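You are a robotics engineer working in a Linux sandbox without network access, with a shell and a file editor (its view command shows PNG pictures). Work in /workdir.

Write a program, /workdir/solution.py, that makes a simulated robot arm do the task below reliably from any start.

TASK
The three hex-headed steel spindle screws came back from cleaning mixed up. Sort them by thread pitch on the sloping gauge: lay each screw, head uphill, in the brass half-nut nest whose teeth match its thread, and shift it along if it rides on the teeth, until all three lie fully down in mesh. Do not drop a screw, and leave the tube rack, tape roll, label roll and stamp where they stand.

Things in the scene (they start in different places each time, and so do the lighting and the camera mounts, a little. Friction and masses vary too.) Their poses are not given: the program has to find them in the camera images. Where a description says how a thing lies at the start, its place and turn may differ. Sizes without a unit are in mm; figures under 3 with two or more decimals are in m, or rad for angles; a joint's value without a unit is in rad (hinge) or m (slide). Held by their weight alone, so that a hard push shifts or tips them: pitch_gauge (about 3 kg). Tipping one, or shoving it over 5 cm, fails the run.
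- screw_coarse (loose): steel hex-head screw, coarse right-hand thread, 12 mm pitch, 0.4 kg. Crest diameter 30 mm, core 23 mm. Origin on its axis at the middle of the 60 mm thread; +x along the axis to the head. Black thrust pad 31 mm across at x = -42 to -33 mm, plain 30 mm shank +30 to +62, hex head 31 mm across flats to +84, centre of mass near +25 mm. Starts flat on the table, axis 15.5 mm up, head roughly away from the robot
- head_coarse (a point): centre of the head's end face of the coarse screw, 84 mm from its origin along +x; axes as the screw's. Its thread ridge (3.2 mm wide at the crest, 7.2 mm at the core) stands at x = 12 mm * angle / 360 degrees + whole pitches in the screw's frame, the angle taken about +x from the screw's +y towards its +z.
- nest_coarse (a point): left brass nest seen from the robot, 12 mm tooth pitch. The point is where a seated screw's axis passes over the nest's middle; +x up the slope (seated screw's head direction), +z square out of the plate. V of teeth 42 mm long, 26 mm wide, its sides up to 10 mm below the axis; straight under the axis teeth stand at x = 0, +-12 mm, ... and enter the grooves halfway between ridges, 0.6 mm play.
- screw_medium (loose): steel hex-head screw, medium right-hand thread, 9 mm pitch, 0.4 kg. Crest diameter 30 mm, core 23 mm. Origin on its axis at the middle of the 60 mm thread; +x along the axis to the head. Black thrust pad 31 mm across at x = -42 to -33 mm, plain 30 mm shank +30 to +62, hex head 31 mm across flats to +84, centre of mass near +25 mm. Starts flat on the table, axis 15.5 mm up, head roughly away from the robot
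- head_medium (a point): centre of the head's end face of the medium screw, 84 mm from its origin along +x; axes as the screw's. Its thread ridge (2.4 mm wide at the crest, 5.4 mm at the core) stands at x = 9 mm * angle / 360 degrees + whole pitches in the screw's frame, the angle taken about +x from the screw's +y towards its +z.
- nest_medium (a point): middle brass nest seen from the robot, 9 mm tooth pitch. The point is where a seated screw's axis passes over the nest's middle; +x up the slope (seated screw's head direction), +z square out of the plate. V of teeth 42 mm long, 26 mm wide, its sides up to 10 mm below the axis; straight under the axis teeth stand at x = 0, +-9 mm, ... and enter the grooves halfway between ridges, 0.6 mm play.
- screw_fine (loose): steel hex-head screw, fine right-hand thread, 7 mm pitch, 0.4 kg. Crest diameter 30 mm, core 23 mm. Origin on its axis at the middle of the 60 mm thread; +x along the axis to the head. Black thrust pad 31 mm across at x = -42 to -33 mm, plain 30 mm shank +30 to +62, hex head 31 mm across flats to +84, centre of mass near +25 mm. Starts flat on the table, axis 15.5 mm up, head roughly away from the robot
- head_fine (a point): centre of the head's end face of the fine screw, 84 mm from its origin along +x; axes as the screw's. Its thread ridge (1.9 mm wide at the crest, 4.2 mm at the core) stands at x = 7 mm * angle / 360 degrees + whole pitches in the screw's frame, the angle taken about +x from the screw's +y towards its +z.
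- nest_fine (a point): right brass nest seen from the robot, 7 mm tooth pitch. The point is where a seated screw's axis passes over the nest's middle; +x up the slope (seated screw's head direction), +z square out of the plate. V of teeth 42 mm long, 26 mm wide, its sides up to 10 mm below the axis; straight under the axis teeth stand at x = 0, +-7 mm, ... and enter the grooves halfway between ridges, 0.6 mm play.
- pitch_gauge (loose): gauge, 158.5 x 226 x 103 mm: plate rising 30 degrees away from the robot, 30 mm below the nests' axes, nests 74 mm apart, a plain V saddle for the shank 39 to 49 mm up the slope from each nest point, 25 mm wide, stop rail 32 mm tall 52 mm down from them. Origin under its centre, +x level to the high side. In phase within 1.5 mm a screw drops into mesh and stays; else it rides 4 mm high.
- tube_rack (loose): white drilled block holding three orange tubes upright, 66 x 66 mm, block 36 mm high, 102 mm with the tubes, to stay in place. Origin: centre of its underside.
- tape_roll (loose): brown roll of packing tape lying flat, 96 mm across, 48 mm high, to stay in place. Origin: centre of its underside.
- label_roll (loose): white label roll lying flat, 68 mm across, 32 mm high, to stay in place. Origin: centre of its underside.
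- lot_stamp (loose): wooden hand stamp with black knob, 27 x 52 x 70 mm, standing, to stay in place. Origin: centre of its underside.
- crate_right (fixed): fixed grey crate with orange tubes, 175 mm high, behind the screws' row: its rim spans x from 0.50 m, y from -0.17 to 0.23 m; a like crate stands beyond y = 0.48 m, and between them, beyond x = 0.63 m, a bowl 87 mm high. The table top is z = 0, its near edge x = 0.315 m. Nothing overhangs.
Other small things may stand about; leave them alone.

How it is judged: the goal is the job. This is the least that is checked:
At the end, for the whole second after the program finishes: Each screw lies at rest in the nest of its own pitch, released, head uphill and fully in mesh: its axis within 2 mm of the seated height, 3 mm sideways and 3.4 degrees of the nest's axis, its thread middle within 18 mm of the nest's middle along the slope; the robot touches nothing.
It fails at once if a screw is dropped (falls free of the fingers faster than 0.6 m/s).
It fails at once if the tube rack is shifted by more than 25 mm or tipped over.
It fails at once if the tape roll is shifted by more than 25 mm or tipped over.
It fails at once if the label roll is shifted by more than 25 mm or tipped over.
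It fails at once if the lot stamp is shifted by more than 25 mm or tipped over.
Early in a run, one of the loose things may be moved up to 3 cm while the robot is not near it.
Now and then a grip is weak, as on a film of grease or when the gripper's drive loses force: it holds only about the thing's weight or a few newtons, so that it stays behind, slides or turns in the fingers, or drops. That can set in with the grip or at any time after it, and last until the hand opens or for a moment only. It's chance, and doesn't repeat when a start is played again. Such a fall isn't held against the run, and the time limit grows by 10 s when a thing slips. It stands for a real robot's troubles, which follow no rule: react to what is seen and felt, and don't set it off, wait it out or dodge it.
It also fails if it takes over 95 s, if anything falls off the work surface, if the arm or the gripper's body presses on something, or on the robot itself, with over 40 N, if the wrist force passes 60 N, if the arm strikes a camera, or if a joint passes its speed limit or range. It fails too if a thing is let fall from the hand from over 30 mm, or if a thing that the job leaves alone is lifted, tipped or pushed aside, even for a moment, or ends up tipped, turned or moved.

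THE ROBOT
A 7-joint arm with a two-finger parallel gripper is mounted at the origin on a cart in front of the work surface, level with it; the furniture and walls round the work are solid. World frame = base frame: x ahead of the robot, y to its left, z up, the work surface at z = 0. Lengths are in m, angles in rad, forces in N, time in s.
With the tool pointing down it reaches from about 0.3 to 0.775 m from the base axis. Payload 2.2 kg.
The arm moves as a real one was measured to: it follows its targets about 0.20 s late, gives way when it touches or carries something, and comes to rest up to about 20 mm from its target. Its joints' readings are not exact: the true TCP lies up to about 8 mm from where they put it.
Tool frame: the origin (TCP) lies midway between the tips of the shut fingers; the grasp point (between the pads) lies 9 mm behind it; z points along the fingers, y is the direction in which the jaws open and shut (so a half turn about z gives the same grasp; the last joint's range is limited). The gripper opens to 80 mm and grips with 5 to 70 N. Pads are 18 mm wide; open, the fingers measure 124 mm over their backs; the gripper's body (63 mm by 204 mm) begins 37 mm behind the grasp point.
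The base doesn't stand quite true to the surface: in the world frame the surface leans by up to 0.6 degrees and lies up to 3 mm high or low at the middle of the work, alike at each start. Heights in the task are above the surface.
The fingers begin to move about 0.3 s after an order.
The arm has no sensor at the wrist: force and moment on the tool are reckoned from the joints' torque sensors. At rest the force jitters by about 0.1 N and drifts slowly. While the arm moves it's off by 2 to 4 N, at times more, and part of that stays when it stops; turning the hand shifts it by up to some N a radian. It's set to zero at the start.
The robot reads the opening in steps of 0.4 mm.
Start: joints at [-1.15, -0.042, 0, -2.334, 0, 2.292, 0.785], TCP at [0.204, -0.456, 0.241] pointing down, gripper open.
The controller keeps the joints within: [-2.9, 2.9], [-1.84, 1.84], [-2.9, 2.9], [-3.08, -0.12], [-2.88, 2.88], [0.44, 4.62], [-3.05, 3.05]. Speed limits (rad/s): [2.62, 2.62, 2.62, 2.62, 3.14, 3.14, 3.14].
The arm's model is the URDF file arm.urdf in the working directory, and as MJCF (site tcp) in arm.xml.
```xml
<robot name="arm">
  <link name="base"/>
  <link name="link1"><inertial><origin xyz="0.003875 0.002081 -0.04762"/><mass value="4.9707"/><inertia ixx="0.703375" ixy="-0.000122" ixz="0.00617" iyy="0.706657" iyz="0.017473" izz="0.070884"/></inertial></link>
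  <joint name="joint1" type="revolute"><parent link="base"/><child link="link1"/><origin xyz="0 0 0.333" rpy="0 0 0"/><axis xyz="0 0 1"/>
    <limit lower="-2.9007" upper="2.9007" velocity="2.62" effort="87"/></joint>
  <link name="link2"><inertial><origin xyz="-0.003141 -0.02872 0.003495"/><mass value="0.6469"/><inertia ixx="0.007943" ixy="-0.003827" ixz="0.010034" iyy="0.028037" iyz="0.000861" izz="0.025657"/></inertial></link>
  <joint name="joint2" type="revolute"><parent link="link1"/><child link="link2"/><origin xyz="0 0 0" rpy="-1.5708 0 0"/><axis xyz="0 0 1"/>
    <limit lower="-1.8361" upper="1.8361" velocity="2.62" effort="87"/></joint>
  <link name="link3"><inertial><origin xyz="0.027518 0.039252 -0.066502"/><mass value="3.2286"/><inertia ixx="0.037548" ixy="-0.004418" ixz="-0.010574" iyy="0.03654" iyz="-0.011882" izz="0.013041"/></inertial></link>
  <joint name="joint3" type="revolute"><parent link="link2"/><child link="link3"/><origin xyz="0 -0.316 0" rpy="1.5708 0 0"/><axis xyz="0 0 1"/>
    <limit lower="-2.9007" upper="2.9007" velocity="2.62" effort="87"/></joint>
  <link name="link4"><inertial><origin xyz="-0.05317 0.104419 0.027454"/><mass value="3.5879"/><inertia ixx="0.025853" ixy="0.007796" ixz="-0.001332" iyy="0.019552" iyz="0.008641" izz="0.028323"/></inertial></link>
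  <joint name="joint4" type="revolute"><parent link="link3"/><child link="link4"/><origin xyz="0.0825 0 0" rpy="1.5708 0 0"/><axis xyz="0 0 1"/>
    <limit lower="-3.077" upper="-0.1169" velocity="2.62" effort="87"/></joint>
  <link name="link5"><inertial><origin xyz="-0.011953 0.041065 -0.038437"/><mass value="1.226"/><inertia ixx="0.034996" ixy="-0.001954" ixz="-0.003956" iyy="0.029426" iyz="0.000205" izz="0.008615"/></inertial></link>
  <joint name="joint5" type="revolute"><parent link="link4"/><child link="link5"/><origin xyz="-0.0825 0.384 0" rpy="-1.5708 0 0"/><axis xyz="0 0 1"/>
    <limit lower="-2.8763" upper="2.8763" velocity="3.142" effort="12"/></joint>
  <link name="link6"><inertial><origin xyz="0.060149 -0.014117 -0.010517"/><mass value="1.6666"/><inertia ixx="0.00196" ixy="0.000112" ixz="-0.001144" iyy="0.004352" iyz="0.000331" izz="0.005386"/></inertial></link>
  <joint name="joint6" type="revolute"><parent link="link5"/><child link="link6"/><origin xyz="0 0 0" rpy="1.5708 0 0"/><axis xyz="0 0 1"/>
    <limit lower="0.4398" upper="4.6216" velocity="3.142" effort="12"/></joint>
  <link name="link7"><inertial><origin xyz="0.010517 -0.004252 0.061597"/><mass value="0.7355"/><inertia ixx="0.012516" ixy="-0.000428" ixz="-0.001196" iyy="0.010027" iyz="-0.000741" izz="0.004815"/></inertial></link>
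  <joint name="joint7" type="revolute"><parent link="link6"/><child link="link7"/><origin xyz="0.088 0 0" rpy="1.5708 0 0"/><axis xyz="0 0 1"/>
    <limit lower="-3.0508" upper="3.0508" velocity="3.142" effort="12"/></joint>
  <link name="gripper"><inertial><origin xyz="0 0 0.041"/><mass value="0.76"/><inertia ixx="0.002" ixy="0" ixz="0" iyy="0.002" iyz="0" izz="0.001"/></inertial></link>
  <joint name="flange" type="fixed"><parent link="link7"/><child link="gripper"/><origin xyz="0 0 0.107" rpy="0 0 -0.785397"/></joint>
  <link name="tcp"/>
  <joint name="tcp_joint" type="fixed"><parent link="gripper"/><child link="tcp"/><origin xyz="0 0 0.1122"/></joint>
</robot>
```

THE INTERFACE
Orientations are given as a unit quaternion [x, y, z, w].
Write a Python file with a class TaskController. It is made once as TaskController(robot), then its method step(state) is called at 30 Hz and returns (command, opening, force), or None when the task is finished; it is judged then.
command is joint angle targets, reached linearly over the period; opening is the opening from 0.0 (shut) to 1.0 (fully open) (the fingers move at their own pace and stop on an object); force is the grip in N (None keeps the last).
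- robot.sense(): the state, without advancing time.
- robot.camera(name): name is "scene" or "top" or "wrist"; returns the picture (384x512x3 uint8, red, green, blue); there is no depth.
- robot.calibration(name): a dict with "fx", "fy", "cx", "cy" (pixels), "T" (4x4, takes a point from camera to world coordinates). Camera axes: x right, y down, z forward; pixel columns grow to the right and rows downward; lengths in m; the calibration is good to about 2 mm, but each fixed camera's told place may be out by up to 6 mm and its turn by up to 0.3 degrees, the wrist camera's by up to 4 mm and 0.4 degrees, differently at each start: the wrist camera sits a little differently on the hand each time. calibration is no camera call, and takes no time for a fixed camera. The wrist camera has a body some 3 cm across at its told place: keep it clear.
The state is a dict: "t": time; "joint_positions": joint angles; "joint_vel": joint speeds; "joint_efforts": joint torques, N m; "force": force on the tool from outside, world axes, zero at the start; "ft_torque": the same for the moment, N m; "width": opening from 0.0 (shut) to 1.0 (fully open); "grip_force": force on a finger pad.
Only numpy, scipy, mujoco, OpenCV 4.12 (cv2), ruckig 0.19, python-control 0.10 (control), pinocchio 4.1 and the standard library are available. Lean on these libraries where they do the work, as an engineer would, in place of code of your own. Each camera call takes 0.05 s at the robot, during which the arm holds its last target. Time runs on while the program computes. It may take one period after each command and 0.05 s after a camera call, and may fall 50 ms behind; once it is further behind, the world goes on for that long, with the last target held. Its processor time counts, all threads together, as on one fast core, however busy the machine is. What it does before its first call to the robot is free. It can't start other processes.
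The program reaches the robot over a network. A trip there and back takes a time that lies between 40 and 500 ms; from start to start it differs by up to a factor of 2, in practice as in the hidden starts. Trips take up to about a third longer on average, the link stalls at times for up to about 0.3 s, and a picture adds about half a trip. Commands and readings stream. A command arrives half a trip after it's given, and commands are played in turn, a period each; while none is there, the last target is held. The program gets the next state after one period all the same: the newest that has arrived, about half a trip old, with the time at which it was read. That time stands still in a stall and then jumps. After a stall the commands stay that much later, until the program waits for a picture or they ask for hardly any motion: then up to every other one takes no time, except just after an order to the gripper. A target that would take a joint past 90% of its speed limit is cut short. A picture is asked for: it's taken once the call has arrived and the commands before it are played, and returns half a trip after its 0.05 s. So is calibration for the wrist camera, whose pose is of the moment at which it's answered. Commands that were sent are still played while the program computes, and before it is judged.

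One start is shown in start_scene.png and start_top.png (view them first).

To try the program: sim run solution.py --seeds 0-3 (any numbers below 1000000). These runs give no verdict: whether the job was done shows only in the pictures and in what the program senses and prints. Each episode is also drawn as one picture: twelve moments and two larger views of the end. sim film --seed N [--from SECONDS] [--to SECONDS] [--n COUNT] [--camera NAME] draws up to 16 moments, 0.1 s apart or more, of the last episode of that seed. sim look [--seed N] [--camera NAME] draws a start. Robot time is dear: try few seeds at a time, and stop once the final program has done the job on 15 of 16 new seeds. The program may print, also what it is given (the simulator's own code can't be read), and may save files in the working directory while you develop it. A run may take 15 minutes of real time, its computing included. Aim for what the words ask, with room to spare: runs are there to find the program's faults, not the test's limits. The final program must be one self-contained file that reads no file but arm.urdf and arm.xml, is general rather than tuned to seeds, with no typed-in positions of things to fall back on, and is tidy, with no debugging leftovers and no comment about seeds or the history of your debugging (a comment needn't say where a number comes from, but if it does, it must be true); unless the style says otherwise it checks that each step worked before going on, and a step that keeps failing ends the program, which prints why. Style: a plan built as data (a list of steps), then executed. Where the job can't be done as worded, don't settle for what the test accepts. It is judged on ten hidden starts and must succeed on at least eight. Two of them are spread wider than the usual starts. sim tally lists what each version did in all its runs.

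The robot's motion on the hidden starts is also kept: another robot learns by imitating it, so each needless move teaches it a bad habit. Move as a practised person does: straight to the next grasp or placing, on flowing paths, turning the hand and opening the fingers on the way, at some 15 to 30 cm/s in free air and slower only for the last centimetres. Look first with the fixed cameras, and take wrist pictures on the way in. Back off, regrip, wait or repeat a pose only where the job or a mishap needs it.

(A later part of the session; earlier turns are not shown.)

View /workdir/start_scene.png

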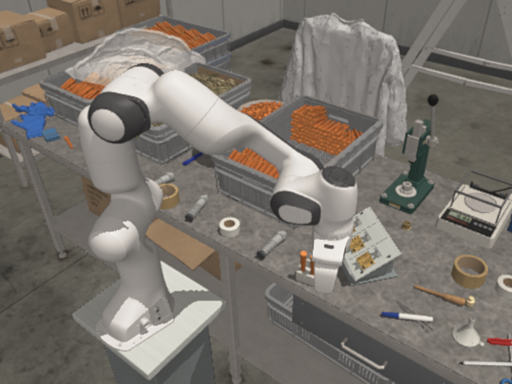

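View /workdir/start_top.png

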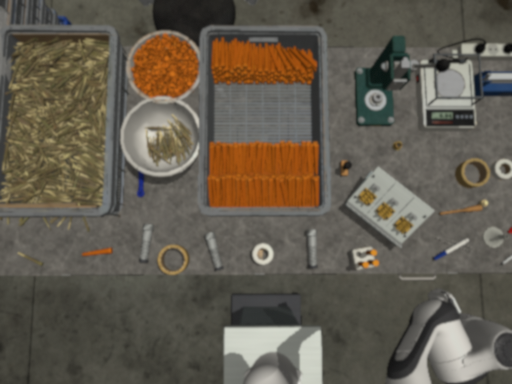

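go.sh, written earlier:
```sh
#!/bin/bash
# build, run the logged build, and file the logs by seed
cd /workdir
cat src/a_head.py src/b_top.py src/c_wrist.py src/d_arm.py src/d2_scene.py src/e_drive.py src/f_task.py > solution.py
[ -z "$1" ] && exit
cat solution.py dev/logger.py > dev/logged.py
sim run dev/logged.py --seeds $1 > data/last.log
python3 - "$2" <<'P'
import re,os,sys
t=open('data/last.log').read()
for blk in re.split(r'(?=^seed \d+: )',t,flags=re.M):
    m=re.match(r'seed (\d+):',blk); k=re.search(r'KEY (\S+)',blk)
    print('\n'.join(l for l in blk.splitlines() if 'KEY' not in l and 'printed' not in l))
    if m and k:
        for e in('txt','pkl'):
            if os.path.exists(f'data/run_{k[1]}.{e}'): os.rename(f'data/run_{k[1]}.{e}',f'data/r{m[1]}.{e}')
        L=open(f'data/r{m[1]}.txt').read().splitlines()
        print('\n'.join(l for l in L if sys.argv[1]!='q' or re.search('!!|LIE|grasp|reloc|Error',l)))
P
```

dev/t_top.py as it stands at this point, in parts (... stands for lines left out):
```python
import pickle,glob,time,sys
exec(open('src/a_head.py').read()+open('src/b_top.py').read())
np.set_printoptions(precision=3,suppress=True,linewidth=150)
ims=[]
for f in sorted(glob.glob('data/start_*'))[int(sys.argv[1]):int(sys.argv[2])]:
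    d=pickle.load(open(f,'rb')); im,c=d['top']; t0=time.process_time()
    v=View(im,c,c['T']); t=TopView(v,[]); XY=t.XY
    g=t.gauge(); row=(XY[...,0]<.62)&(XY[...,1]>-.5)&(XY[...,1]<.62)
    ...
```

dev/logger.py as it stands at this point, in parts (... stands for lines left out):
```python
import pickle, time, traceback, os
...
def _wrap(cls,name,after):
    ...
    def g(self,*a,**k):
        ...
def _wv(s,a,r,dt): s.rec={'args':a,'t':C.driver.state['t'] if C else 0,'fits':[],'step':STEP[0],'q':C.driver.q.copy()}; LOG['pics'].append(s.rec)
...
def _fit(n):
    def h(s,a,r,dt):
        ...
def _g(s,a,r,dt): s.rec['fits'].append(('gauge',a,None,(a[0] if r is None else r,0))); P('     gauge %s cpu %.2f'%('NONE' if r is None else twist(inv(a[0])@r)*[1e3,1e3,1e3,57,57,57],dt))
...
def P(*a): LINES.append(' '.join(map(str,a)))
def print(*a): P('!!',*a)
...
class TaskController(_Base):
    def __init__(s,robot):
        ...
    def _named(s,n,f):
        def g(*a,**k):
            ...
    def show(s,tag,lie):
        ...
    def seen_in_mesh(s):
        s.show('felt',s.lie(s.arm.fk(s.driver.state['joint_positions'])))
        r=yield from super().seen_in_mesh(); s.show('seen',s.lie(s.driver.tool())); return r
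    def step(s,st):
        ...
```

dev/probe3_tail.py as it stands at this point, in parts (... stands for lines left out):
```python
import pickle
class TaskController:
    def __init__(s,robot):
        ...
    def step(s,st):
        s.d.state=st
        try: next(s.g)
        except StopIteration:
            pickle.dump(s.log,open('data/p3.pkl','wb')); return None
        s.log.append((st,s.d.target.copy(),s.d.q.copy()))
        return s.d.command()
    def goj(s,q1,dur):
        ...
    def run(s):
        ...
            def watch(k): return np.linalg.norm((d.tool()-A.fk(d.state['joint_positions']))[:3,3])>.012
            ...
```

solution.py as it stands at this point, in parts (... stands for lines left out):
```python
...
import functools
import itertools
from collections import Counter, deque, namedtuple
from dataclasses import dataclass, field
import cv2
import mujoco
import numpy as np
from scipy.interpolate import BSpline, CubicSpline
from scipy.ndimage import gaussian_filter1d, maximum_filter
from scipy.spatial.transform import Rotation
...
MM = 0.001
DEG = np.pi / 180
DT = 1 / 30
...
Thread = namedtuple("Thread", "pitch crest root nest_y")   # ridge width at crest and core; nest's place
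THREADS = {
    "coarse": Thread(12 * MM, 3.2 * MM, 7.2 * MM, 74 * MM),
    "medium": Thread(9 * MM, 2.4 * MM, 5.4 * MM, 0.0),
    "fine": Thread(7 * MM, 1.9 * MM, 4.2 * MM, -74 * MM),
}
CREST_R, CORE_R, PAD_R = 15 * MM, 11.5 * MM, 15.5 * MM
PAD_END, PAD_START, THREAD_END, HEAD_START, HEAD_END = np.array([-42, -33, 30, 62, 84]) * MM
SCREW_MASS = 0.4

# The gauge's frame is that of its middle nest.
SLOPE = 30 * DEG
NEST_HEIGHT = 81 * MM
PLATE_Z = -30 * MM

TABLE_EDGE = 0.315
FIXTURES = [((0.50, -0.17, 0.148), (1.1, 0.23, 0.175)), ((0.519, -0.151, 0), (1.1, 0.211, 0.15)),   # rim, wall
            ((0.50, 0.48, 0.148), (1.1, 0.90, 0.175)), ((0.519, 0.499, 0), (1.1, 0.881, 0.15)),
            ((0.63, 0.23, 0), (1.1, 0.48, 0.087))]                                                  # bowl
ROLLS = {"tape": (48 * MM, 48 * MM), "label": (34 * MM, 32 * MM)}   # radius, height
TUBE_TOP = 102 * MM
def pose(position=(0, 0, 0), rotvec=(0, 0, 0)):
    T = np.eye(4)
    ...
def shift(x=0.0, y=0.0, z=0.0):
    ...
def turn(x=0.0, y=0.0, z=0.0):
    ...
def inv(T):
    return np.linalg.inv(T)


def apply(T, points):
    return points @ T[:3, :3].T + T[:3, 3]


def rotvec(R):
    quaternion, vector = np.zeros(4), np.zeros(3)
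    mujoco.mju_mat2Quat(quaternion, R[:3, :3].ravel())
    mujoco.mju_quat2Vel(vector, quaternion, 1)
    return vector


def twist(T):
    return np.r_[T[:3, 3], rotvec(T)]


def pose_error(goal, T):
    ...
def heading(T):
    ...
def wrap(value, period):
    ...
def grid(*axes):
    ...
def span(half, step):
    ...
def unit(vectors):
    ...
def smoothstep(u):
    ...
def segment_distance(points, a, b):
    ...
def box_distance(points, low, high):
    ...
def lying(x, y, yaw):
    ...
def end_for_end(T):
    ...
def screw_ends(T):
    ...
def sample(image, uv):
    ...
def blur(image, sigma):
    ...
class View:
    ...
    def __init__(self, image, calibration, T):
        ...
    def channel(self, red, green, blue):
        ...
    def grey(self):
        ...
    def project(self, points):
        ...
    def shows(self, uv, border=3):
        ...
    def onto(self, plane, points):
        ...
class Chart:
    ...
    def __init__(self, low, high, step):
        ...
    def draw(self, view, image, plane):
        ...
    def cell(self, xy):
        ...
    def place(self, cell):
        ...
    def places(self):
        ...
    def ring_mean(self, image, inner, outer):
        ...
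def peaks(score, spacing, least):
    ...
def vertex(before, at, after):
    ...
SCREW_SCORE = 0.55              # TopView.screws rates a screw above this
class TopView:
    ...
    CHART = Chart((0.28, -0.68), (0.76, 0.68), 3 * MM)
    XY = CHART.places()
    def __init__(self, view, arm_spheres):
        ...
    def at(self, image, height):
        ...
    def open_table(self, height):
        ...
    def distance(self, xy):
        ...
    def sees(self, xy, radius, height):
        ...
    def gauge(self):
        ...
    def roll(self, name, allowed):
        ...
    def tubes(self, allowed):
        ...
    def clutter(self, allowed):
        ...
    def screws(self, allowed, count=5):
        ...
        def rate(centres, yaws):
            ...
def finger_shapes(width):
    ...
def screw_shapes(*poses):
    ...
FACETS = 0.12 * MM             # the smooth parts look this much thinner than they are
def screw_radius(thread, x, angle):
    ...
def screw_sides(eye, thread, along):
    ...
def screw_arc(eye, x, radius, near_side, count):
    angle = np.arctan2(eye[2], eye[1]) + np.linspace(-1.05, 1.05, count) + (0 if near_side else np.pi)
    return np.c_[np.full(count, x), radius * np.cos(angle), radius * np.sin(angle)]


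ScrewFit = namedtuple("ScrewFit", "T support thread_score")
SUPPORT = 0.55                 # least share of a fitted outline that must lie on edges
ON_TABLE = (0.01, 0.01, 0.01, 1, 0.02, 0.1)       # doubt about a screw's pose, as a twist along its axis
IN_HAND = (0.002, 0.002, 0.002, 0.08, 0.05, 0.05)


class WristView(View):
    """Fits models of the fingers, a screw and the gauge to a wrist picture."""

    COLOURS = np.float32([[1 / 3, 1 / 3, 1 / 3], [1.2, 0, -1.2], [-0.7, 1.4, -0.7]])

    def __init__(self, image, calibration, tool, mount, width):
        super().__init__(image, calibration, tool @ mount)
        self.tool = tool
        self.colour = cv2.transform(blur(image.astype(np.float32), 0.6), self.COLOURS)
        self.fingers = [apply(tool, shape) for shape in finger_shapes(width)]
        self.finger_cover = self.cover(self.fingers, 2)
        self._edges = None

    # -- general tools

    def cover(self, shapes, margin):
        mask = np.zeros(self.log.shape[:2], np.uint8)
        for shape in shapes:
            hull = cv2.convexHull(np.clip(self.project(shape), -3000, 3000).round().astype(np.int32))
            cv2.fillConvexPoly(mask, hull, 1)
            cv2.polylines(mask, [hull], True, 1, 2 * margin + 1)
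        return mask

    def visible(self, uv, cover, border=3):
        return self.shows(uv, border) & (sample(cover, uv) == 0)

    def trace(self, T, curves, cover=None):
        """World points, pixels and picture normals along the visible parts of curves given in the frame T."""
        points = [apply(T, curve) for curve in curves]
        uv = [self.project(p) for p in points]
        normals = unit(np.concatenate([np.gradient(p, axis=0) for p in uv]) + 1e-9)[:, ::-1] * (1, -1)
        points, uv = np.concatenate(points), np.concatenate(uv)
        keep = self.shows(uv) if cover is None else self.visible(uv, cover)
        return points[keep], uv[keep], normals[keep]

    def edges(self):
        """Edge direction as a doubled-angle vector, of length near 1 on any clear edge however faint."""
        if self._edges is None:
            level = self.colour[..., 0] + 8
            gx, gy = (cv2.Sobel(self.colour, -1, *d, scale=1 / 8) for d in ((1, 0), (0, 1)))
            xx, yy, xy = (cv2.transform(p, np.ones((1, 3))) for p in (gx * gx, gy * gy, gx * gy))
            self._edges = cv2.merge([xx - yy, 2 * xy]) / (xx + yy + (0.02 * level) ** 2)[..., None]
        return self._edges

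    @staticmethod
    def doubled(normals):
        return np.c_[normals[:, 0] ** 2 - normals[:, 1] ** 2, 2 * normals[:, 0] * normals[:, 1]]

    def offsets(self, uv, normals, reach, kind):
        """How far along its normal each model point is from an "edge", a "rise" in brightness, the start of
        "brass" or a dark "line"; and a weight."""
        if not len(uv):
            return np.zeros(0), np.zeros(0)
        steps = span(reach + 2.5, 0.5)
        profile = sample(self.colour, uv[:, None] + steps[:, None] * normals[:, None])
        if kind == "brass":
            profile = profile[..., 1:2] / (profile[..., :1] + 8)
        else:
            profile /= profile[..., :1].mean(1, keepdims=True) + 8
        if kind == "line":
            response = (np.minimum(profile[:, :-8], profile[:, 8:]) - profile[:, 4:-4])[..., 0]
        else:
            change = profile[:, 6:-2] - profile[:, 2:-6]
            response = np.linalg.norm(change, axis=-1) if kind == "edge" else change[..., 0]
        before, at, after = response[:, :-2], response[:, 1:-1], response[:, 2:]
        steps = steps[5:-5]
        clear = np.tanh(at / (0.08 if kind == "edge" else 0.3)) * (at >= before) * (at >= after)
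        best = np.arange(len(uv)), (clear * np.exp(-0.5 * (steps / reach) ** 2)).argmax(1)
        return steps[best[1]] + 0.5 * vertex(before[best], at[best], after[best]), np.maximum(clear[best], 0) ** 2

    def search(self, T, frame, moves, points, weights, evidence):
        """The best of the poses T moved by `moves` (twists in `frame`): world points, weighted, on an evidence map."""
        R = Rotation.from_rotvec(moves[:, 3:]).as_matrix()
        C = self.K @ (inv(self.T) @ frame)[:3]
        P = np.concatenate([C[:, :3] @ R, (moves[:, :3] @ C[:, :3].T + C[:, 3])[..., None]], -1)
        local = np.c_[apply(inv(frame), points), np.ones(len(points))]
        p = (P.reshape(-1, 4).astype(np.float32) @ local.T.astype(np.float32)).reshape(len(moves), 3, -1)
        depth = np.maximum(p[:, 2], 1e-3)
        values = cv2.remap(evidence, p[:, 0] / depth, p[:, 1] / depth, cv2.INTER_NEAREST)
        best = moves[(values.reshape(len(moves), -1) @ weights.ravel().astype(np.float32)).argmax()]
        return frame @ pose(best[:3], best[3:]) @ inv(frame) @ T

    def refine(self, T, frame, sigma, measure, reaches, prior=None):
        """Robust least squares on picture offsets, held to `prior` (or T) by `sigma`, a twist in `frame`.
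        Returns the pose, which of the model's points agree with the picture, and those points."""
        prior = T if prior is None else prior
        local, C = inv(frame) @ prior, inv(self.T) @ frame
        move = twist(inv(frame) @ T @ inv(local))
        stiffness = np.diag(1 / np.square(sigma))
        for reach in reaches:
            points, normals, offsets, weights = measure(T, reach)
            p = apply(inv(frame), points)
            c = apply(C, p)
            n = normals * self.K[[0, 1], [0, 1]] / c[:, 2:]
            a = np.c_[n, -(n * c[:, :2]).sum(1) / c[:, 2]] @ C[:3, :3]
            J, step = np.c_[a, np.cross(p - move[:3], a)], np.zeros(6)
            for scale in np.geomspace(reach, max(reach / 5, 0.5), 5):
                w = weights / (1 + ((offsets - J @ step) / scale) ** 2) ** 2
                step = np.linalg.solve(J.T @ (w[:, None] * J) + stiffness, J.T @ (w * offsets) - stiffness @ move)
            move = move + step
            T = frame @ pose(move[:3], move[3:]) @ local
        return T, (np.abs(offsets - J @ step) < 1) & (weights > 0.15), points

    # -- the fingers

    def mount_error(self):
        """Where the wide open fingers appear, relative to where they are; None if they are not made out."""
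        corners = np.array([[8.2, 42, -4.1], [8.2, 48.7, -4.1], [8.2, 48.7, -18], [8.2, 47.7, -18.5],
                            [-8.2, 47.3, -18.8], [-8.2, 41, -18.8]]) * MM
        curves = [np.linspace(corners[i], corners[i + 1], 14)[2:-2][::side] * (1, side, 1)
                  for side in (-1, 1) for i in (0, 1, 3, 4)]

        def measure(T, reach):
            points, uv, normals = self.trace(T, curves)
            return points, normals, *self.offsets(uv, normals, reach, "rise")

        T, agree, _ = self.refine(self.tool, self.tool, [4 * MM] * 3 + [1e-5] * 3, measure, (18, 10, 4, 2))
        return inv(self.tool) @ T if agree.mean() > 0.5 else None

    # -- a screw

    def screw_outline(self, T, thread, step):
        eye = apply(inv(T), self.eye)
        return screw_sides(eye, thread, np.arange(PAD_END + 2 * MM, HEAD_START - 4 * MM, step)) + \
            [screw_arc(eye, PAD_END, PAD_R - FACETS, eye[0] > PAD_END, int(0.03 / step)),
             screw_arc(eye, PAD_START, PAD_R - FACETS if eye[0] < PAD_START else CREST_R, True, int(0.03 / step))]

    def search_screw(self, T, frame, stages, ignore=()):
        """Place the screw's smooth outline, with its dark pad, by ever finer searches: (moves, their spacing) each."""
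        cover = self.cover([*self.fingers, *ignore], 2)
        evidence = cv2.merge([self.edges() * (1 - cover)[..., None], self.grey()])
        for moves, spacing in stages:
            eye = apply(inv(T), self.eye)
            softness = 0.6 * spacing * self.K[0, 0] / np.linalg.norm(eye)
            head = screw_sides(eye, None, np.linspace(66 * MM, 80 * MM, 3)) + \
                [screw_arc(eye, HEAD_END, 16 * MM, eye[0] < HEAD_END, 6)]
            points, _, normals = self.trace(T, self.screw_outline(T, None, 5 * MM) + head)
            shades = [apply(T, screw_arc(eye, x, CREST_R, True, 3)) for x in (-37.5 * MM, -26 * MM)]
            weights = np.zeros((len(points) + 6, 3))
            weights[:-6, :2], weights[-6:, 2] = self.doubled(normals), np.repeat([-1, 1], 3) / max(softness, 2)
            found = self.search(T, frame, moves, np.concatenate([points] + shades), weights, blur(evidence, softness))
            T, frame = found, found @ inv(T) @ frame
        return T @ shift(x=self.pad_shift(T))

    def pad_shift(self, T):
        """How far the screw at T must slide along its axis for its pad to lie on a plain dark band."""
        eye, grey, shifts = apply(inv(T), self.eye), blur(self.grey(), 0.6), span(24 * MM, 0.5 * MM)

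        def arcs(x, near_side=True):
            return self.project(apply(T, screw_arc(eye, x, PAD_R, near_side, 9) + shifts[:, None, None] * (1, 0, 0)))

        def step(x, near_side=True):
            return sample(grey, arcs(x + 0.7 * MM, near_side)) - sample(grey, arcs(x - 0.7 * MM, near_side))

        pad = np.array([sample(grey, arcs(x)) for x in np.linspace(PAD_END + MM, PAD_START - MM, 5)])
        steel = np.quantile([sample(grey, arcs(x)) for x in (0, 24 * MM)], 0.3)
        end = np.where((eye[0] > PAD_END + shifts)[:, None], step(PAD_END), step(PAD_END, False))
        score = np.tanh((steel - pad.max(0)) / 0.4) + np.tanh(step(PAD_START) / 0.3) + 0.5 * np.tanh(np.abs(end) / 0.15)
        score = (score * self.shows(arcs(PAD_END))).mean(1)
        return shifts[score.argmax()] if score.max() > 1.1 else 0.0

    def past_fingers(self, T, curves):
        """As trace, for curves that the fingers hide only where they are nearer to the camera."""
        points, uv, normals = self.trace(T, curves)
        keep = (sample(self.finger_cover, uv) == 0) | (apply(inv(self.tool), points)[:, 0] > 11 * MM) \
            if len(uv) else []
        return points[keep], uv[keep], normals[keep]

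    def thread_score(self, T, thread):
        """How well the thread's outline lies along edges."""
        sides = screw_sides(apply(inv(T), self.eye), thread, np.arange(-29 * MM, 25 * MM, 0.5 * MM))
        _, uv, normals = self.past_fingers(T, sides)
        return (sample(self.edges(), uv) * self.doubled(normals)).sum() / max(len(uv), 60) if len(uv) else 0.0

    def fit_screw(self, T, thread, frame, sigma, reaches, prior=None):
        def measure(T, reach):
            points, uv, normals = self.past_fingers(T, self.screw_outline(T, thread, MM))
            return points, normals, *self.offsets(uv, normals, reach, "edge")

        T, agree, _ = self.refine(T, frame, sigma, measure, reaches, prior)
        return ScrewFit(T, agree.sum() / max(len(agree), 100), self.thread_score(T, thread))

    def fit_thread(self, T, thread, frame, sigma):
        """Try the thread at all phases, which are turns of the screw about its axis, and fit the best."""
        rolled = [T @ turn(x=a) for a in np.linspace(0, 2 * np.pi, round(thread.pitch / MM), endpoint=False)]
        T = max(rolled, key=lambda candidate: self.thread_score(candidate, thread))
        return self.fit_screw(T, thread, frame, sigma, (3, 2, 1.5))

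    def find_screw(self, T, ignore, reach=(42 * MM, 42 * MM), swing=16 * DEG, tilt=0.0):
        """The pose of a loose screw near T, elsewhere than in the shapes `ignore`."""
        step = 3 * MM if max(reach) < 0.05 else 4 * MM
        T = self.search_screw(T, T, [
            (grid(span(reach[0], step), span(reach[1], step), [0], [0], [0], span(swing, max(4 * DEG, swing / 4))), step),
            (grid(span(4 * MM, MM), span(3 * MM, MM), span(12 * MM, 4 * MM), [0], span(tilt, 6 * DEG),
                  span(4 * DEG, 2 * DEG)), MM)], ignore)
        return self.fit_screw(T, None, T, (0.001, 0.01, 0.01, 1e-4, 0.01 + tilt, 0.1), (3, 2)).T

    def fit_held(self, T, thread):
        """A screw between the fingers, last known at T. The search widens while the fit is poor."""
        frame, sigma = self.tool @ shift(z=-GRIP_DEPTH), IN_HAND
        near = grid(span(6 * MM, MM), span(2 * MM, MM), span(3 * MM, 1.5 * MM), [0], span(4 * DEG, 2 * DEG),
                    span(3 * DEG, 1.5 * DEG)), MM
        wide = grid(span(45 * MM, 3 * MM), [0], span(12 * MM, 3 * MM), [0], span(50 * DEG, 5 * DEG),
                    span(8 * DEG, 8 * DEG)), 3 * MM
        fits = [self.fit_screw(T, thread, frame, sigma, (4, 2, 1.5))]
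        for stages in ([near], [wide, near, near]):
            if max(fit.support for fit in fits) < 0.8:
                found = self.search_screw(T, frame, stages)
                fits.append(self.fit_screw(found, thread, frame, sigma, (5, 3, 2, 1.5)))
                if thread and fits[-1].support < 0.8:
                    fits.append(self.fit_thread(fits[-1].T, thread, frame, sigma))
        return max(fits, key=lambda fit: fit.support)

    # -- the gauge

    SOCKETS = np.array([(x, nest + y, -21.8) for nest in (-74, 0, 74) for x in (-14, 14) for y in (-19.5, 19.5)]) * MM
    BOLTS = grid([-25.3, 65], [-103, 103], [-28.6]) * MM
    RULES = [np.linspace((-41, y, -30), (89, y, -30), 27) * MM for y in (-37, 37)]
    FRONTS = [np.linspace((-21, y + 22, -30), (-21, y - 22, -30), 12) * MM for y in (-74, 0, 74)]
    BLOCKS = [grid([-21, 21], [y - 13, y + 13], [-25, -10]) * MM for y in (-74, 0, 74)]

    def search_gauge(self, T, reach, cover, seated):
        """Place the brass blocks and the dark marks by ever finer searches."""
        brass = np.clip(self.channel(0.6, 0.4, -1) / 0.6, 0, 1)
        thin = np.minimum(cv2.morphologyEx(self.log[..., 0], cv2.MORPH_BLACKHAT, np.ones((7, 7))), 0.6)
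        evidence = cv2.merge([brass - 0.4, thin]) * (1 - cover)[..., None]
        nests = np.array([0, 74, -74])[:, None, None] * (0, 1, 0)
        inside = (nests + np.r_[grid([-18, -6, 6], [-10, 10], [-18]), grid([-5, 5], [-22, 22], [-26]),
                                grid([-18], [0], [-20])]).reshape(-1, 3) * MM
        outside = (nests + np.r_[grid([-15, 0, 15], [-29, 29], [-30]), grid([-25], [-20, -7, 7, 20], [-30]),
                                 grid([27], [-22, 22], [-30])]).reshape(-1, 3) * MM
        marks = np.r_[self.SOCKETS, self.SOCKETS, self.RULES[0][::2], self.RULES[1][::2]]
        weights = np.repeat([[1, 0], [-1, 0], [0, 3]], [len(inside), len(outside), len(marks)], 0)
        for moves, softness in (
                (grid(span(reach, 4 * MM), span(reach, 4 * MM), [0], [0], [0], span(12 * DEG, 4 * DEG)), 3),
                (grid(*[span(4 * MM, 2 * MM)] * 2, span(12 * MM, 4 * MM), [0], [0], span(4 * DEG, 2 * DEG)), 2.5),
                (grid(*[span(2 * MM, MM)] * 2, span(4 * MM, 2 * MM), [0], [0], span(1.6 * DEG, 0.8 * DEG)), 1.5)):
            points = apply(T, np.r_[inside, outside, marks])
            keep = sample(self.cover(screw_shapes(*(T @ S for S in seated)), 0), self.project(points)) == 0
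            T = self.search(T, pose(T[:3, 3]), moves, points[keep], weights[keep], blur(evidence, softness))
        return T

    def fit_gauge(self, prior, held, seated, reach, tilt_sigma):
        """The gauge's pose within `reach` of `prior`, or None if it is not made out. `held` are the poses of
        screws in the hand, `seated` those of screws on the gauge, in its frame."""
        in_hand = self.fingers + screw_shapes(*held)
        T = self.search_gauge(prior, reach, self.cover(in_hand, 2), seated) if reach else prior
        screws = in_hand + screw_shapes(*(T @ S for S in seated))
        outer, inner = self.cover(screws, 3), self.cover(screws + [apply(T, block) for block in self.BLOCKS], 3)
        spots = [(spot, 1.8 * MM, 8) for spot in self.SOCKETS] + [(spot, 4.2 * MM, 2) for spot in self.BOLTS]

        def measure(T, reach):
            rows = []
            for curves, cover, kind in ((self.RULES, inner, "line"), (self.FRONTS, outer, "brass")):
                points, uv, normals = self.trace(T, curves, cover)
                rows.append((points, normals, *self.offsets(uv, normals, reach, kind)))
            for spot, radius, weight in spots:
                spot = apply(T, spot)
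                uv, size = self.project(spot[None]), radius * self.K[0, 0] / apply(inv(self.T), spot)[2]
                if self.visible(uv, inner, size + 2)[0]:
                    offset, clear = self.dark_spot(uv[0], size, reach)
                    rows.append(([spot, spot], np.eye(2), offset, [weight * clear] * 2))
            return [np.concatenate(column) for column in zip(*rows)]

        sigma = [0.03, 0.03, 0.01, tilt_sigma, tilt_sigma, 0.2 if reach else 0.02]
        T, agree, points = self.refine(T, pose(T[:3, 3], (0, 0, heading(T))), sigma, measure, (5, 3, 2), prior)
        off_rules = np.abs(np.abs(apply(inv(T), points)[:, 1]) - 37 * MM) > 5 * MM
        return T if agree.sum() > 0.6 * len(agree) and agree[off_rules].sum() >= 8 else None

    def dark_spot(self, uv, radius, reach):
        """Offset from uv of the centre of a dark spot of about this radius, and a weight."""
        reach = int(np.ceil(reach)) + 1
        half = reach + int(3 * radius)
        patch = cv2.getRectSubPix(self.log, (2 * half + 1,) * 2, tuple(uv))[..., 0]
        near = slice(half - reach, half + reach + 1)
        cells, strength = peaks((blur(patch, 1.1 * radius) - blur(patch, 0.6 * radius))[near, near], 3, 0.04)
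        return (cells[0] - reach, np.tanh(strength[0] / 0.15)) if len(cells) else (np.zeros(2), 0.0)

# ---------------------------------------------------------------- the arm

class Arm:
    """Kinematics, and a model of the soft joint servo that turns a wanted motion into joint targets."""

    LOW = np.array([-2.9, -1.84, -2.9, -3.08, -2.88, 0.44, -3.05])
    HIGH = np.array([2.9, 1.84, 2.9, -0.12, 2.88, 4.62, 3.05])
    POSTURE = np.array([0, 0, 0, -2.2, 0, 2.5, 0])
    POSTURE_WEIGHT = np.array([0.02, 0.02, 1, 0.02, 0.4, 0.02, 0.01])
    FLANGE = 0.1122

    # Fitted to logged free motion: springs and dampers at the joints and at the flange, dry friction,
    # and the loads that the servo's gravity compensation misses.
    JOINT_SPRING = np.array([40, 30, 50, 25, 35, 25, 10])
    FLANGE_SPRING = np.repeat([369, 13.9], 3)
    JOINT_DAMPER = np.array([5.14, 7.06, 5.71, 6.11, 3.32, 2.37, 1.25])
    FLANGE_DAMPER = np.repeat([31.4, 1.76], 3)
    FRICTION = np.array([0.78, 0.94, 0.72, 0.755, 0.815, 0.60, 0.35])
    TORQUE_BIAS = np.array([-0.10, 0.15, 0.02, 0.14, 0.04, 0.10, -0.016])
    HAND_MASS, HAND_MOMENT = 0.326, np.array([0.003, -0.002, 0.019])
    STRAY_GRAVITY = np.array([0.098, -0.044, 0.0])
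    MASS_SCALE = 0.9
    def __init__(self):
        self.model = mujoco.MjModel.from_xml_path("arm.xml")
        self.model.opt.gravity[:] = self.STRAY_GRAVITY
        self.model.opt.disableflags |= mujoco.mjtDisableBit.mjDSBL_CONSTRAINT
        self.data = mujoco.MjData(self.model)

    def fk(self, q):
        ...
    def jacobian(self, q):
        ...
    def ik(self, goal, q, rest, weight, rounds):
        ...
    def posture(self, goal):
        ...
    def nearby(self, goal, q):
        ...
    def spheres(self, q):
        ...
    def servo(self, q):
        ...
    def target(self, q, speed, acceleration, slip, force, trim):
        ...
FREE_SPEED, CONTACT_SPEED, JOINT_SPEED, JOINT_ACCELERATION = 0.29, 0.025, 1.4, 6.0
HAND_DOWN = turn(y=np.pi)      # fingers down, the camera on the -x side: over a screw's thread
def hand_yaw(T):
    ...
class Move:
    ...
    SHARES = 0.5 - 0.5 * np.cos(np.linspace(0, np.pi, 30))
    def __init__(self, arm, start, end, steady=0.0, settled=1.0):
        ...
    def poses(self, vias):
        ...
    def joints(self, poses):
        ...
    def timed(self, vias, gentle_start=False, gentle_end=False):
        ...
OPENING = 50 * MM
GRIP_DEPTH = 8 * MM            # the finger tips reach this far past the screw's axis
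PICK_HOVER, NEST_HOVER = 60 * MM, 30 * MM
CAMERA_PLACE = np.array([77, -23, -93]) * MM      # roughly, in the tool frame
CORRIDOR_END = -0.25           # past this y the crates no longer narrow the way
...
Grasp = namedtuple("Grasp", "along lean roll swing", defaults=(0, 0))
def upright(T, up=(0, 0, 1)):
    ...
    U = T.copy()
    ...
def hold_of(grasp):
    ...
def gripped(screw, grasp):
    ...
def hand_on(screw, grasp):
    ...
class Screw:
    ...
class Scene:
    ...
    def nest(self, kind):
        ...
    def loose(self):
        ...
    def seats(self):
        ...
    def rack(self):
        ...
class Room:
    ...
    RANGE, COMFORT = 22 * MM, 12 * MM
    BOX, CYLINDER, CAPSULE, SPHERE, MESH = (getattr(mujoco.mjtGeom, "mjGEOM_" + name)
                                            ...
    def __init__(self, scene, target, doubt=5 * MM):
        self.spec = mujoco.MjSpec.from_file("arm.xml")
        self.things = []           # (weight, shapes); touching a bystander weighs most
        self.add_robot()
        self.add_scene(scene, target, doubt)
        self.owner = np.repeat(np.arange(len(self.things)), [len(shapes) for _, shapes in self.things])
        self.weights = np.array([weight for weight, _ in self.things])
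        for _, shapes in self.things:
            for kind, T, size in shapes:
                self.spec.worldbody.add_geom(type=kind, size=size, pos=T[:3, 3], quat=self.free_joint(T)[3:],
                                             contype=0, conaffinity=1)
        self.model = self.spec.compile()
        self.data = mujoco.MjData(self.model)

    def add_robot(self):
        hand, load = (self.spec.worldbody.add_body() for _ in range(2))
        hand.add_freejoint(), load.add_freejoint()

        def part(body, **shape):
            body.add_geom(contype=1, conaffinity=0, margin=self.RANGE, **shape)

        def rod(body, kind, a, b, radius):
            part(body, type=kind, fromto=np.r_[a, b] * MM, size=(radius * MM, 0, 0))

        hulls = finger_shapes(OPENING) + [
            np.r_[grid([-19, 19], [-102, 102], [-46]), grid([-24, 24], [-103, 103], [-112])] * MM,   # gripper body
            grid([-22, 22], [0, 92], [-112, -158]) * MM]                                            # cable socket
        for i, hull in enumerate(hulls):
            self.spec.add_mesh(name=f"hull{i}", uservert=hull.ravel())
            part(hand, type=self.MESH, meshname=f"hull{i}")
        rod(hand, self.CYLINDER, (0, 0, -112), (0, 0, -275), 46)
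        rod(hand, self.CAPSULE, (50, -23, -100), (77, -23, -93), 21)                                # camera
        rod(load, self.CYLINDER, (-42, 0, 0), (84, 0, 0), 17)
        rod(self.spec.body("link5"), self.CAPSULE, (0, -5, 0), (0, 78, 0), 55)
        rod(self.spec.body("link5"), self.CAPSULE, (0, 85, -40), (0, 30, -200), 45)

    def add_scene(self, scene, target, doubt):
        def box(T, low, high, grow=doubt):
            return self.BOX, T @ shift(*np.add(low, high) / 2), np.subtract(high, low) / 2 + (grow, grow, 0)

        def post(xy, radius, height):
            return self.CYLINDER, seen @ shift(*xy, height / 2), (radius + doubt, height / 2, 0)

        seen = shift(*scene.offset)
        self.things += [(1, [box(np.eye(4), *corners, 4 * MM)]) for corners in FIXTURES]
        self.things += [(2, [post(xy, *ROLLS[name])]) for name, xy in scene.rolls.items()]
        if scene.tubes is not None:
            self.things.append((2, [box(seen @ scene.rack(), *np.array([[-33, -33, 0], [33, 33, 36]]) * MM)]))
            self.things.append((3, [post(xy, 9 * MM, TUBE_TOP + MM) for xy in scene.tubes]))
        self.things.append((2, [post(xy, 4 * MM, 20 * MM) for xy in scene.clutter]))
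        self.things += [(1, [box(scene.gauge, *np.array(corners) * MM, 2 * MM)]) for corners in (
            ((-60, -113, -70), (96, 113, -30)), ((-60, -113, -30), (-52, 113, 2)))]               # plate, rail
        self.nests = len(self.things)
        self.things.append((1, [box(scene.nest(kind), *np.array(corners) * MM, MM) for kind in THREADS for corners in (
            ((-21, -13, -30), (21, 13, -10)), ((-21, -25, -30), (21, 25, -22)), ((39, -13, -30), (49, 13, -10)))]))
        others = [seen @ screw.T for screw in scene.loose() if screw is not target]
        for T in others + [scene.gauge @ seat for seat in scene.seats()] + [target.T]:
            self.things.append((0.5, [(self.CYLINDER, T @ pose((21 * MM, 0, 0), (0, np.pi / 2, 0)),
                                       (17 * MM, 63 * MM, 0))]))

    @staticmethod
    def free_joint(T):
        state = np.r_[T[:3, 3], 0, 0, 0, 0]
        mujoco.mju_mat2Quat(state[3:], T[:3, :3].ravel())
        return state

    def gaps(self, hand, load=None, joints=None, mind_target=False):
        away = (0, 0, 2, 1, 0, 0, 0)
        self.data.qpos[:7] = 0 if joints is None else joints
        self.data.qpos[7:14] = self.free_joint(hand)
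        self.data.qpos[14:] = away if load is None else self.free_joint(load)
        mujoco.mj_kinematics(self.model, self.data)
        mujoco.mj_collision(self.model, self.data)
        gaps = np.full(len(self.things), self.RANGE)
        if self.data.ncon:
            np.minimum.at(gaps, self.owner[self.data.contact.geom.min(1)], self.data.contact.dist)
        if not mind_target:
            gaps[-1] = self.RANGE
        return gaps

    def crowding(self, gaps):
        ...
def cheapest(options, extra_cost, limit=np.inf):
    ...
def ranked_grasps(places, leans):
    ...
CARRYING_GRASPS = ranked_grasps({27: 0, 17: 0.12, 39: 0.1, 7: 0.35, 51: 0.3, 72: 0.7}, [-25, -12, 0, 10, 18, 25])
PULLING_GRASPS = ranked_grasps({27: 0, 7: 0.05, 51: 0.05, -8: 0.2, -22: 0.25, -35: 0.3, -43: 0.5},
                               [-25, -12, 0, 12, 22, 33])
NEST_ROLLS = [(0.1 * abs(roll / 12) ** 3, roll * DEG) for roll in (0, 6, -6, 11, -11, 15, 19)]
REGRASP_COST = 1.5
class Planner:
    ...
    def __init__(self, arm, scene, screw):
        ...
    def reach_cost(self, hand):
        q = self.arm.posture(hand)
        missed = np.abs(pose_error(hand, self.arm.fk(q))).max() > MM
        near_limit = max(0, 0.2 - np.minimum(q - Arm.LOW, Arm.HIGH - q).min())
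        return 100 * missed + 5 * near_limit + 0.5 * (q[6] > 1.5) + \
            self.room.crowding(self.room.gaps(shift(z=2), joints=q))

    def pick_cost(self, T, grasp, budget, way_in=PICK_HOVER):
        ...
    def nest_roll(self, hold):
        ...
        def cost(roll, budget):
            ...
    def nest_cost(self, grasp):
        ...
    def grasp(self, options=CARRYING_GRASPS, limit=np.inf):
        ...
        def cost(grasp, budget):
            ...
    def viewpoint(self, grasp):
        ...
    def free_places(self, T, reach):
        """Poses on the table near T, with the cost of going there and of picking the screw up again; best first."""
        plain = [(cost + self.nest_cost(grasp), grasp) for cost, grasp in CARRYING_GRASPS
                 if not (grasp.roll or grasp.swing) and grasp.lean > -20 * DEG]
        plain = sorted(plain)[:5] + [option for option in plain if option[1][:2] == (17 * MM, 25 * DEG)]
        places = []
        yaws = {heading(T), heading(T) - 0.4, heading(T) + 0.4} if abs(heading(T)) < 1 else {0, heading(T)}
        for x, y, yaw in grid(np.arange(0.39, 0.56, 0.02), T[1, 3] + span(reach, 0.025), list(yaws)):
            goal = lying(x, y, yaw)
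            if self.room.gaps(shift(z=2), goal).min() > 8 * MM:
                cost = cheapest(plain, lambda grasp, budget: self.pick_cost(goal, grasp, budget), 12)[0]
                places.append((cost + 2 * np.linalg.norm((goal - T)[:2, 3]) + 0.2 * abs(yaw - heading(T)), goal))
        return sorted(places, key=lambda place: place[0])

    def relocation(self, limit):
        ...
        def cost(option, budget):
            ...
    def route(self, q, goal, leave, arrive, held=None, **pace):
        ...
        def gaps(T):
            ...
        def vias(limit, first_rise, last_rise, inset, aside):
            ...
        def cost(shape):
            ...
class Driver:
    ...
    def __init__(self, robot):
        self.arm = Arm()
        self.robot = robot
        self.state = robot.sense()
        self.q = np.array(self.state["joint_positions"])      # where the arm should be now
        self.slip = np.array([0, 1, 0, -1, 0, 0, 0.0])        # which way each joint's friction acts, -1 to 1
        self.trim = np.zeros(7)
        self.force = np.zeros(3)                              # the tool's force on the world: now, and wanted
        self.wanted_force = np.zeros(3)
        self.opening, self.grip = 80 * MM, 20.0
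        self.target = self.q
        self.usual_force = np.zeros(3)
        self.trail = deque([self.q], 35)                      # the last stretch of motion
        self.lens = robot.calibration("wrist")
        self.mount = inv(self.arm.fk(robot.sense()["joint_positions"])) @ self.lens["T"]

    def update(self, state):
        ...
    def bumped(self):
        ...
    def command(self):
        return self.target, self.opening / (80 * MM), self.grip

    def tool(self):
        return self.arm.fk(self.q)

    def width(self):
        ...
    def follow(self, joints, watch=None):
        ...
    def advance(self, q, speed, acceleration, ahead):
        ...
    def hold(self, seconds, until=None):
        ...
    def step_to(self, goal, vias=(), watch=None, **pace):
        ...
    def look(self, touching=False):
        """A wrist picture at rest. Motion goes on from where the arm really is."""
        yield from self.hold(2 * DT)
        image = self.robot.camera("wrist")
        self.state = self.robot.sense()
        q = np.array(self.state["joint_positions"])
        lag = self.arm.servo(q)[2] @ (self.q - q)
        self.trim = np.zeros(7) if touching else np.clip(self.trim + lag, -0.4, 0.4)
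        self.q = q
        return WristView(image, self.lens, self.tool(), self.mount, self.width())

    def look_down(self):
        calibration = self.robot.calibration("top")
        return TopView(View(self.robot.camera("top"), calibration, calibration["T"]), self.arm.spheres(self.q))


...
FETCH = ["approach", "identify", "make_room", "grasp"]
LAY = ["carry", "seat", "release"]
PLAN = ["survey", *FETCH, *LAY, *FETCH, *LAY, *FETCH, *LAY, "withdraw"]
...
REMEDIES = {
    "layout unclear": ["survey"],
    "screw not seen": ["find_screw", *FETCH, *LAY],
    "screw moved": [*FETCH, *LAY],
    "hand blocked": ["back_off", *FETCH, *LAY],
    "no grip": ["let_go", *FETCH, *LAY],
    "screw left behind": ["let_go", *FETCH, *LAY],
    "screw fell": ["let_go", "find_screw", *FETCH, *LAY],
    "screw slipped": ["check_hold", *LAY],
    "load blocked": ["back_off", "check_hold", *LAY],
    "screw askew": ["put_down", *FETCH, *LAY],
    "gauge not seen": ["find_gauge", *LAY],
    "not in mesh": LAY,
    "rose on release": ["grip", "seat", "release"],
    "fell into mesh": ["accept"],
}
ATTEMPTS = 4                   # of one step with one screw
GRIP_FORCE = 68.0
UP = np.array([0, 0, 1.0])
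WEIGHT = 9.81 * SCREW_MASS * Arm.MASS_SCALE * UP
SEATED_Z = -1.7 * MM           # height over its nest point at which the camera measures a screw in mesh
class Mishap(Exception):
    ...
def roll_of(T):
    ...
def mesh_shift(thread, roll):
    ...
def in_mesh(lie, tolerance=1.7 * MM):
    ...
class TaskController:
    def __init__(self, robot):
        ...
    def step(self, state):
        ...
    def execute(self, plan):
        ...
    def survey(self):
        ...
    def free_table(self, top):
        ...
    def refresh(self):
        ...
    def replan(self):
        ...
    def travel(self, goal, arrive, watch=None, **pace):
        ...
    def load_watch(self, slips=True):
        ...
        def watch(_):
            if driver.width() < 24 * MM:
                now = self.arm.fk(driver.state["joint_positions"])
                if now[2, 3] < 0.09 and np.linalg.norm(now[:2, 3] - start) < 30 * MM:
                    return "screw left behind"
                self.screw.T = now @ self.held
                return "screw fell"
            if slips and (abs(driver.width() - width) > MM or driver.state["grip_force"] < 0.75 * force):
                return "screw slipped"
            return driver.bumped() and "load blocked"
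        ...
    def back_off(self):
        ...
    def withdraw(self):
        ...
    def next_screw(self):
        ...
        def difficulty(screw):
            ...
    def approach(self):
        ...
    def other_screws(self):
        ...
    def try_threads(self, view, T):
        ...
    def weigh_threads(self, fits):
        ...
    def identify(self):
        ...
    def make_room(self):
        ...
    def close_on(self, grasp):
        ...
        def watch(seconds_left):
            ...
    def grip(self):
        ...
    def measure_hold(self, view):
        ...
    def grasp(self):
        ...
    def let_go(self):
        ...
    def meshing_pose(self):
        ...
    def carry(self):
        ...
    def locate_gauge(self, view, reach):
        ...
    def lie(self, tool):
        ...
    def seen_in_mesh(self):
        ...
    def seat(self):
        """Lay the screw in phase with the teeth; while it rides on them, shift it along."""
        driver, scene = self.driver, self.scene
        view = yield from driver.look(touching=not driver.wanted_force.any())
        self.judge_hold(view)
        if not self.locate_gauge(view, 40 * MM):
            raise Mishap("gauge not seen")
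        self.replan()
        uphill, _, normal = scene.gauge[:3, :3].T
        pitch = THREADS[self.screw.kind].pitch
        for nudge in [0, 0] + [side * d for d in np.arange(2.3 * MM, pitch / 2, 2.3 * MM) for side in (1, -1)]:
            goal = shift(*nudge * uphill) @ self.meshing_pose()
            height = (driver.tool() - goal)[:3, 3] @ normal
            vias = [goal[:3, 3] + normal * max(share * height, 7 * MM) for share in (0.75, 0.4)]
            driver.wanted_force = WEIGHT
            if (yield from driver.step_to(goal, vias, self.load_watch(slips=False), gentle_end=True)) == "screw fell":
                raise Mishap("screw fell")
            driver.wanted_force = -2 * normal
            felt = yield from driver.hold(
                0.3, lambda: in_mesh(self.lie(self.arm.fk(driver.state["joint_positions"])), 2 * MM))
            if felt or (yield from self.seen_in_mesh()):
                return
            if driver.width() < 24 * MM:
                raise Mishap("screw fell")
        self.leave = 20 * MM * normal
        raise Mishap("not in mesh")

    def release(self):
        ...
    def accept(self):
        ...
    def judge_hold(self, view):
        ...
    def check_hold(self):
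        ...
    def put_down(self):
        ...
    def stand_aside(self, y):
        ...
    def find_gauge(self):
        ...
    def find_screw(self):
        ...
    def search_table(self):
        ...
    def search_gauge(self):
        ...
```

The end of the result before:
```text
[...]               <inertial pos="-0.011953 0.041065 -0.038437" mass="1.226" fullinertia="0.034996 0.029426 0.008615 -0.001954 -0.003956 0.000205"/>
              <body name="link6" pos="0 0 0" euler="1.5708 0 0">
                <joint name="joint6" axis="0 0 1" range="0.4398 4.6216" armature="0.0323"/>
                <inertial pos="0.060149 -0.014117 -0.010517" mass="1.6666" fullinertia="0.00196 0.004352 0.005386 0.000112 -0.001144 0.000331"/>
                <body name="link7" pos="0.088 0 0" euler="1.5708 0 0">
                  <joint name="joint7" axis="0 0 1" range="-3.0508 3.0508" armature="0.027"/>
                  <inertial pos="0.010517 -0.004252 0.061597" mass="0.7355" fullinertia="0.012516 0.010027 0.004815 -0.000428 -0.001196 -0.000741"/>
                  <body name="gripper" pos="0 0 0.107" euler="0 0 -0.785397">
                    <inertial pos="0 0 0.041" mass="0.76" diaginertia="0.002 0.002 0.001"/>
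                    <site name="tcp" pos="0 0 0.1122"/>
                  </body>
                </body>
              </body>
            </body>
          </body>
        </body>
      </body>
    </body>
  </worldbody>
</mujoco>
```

```bash
cd /workdir && cp solution.py dev/sol_v4.py && python3 - <<'E'
p='src/d_arm.py'; s=open(p).read()
s=s.replace('''    FLANGE = 0.1122
''','''    FLANGE = 0.1122

    # Fitted to wrist pictures: what the joints' readings lack, and the table's pose in the base's frame.
    # All poses in this program are in the table's frame, and all joint angles are true ones.
    JOINT_OFFSETS = np.array([2, 5, 2, 5, 24, -19, -10]) * 0.001
    TABLE = pose((0, 0, 0.4 * MM), (0.36 * DEG, 0.26 * DEG, 0))
''')
s=s.replace('''        self.data = mujoco.MjData(self.model)
''','''        base = inv(self.TABLE) @ shift(*self.model.body_pos[1])
        self.model.body_pos[1], self.model.body_quat[1] = base[:3, 3], quaternion(base)
        self.data = mujoco.MjData(self.model)
''')
open(p,'w').write(s)
p='src/a_head.py'; s=open(p).read()
s=s.replace('''def rotvec(R):
    quaternion, vector = np.zeros(4), np.zeros(3)
    mujoco.mju_mat2Quat(quaternion, R[:3, :3].ravel())
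    mujoco.mju_quat2Vel(vector, quaternion, 1)
    return vector
''','''def quaternion(T):
    """MuJoCo's order: w, x, y, z."""
    result = np.zeros(4)
    mujoco.mju_mat2Quat(result, T[:3, :3].ravel())
    return result


def rotvec(T):
    result = np.zeros(3)
    mujoco.mju_quat2Vel(result, quaternion(T), 1)
    return result
''')
s=s.replace("NEST_HEIGHT = 81 * MM","NEST_HEIGHT = 83 * MM")
open(p,'w').write(s)
p='src/d2_scene.py'; s=open(p).read()
a=s.index("    @staticmethod\n    def free_joint"); b=s.index("    def gaps(self, hand")
s=s[:a]+s[b:]
s=s.replace("quat=self.free_joint(T)[3:]","quat=quaternion(T)")
s=s.replace('''        away = (0, 0, 2, 1, 0, 0, 0)
        self.data.qpos[:7] = 0 if joints is None else joints
        self.data.qpos[7:14] = self.free_joint(hand)
        self.data.qpos[14:] = away if load is None else self.free_joint(load)
''','''        self.data.qpos[:7] = 0 if joints is None else joints
        for state, T in zip(self.data.qpos[7:].reshape(2, 7), (hand, load)):
            state[:3], state[3:] = ((0, 0, 2), (1, 0, 0, 0)) if T is None else (T[:3, 3], quaternion(T))
''')
s=s.replace("self.room.gaps(shift(z=2), joints=q)","self.room.gaps(None, joints=q)").replace("self.room.gaps(shift(z=2), goal)","self.room.gaps(None, goal)")
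open(p,'w').write(s)
p='src/e_drive.py'; s=open(p).read()
s=s.replace('''        self.q = np.array(self.state["joint_positions"])      # where''','''        self.q = self.joints()                                # where''')
s=s.replace('''        self.mount = inv(self.arm.fk(robot.sense()["joint_positions"])) @ self.lens["T"]''','''        self.mount = inv(Arm.TABLE @ self.arm.fk(robot.sense()["joint_positions"])) @ self.lens["T"]''')
s=s.replace('''        return self.target, self.opening / (80 * MM), self.grip

    def tool(self):
        return self.arm.fk(self.q)
''','''        return self.target - Arm.JOINT_OFFSETS, self.opening / (80 * MM), self.grip

    def joints(self):
        return self.state["joint_positions"] + Arm.JOINT_OFFSETS

    def tool(self):
        """Where the tool should be now."""
        return self.arm.fk(self.q)

    def sensed_tool(self):
        return self.arm.fk(self.joints())
''')
s=s.replace('''        q = np.array(self.state["joint_positions"])
        lag''','''        q = self.joints()
        lag''')
s=s.replace('''        return TopView(View(self.robot.camera("top"), calibration, calibration["T"]), self.arm.spheres(self.q))
''','''        view = View(self.robot.camera("top"), calibration, inv(Arm.TABLE) @ calibration["T"])
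        return TopView(view, self.arm.spheres(self.q))
''')
open(p,'w').write(s)
p='src/f_task.py'; s=open(p).read()
s=s.replace('self.arm.fk(driver.state["joint_positions"])','driver.sensed_tool()')
open(p,'w').write(s)
p='dev/logger.py'; s=open(p).read()
s=s.replace("s.arm.fk(s.driver.state['joint_positions'])","s.driver.sensed_tool()")
open(p,'w').write(s)
E
dev/go.sh; grep -n joint_positions src/*; cat > dev/t_p3.py <<'E'
import pickle
exec(open('solution.py').read().replace("box(np.eye(4), *corners, 4 * MM)","box(np.eye(4), *corners, 0)").replace("finger_shapes(OPENING)","finger_shapes(0)")); np.set_printoptions(precision=1,suppress=True,linewidth=200)
arm=Arm(); L=pickle.load(open('data/p3.pkl','rb')); sc=Scene(pose((0,0,-1))); s=Screw(pose((0,0,-1))); sc.screws=[s]; R=Room(sc,s)
e=np.array([np.linalg.norm((arm.fk(st['joint_positions'])-arm.fk(q))[:3,3]) for st,_,q in L]); F=np.array([st['force'] for st,_,_ in L])
G=[]
for st,_,q in L:
    q=st['joint_positions']+Arm.JOINT_OFFSETS; G.append(R.gaps(arm.fk(q),joints=q)[:5])
G=np.array(G); m=G.min(1)
for i in range(10,len(L)-1):
    if m[i]<.012 and m[i]==m[max(0,i-30):i+30].min():
        q=L[i][0]['joint_positions']+Arm.JOINT_OFFSETS; T=arm.fk(q); R.gaps(T,joints=q); c=R.data.contact; k=c.dist.argmin()
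        print(i,T[:3,3]*1e3,G[i]*1e3,'F',F[i]-F[i-25],'contact in tool',apply(inv(T),c.pos[k])*1e3,'world',c.pos[k]*1e3,'M',L[i][0]['ft_torque']-L[i-25][0]['ft_torque'])
E
python3 dev/t_p3.py
```

```text
src/e_drive.py:21:        self.mount = inv(Arm.TABLE @ self.arm.fk(robot.sense()["joint_positions"])) @ self.lens["T"]
src/e_drive.py:35:        return self.state["joint_positions"] + Arm.JOINT_OFFSETS
184 [483.2  33.5 117.3] [-5.6 19.1 22.  22.  22. ] F [-15.    0.4   3.5] contact in tool [ -17.2 -102.2  -58.6] world [502.8 -68.9 174.7] M [0.1 2.4 0.2]
295 [480.7  32.1  84.3] [-9.2 12.5 22.  22.  22. ] F [-11.3  -1.1   4.3] contact in tool [ -17.8 -102.5  -91.2] world [504.5 -70.1 174.5] M [0.2 1.3 0.8]
453 [484.2 314.5  97. ] [-7.3 14.9 22.  22.  22. ] F [-13.2  -2.8   4.7] contact in tool [-17.7 -84.8 -77.7] world [503.6 229.9 174.6] M [-0.8  1.8 -1.4]
645 [555.4 315.   15.8] [17.4  0.4 22.  22.  22. ] F [ 2.  14.  -2.5] contact in tool [  24.  -103.2 -112. ] world [533.  211.2 127.6] M [ 1.8 -0.2  0.1]
766 [554.  402.2   9.9] [ 22.   22.  -17.   -8.2  22. ] F [ 0.5  0.5 -4.4] contact in tool [  22.    83.5 -157.9] world [537.2 488.5 167. ] M [-0.7 -0.1 -0.1]
```

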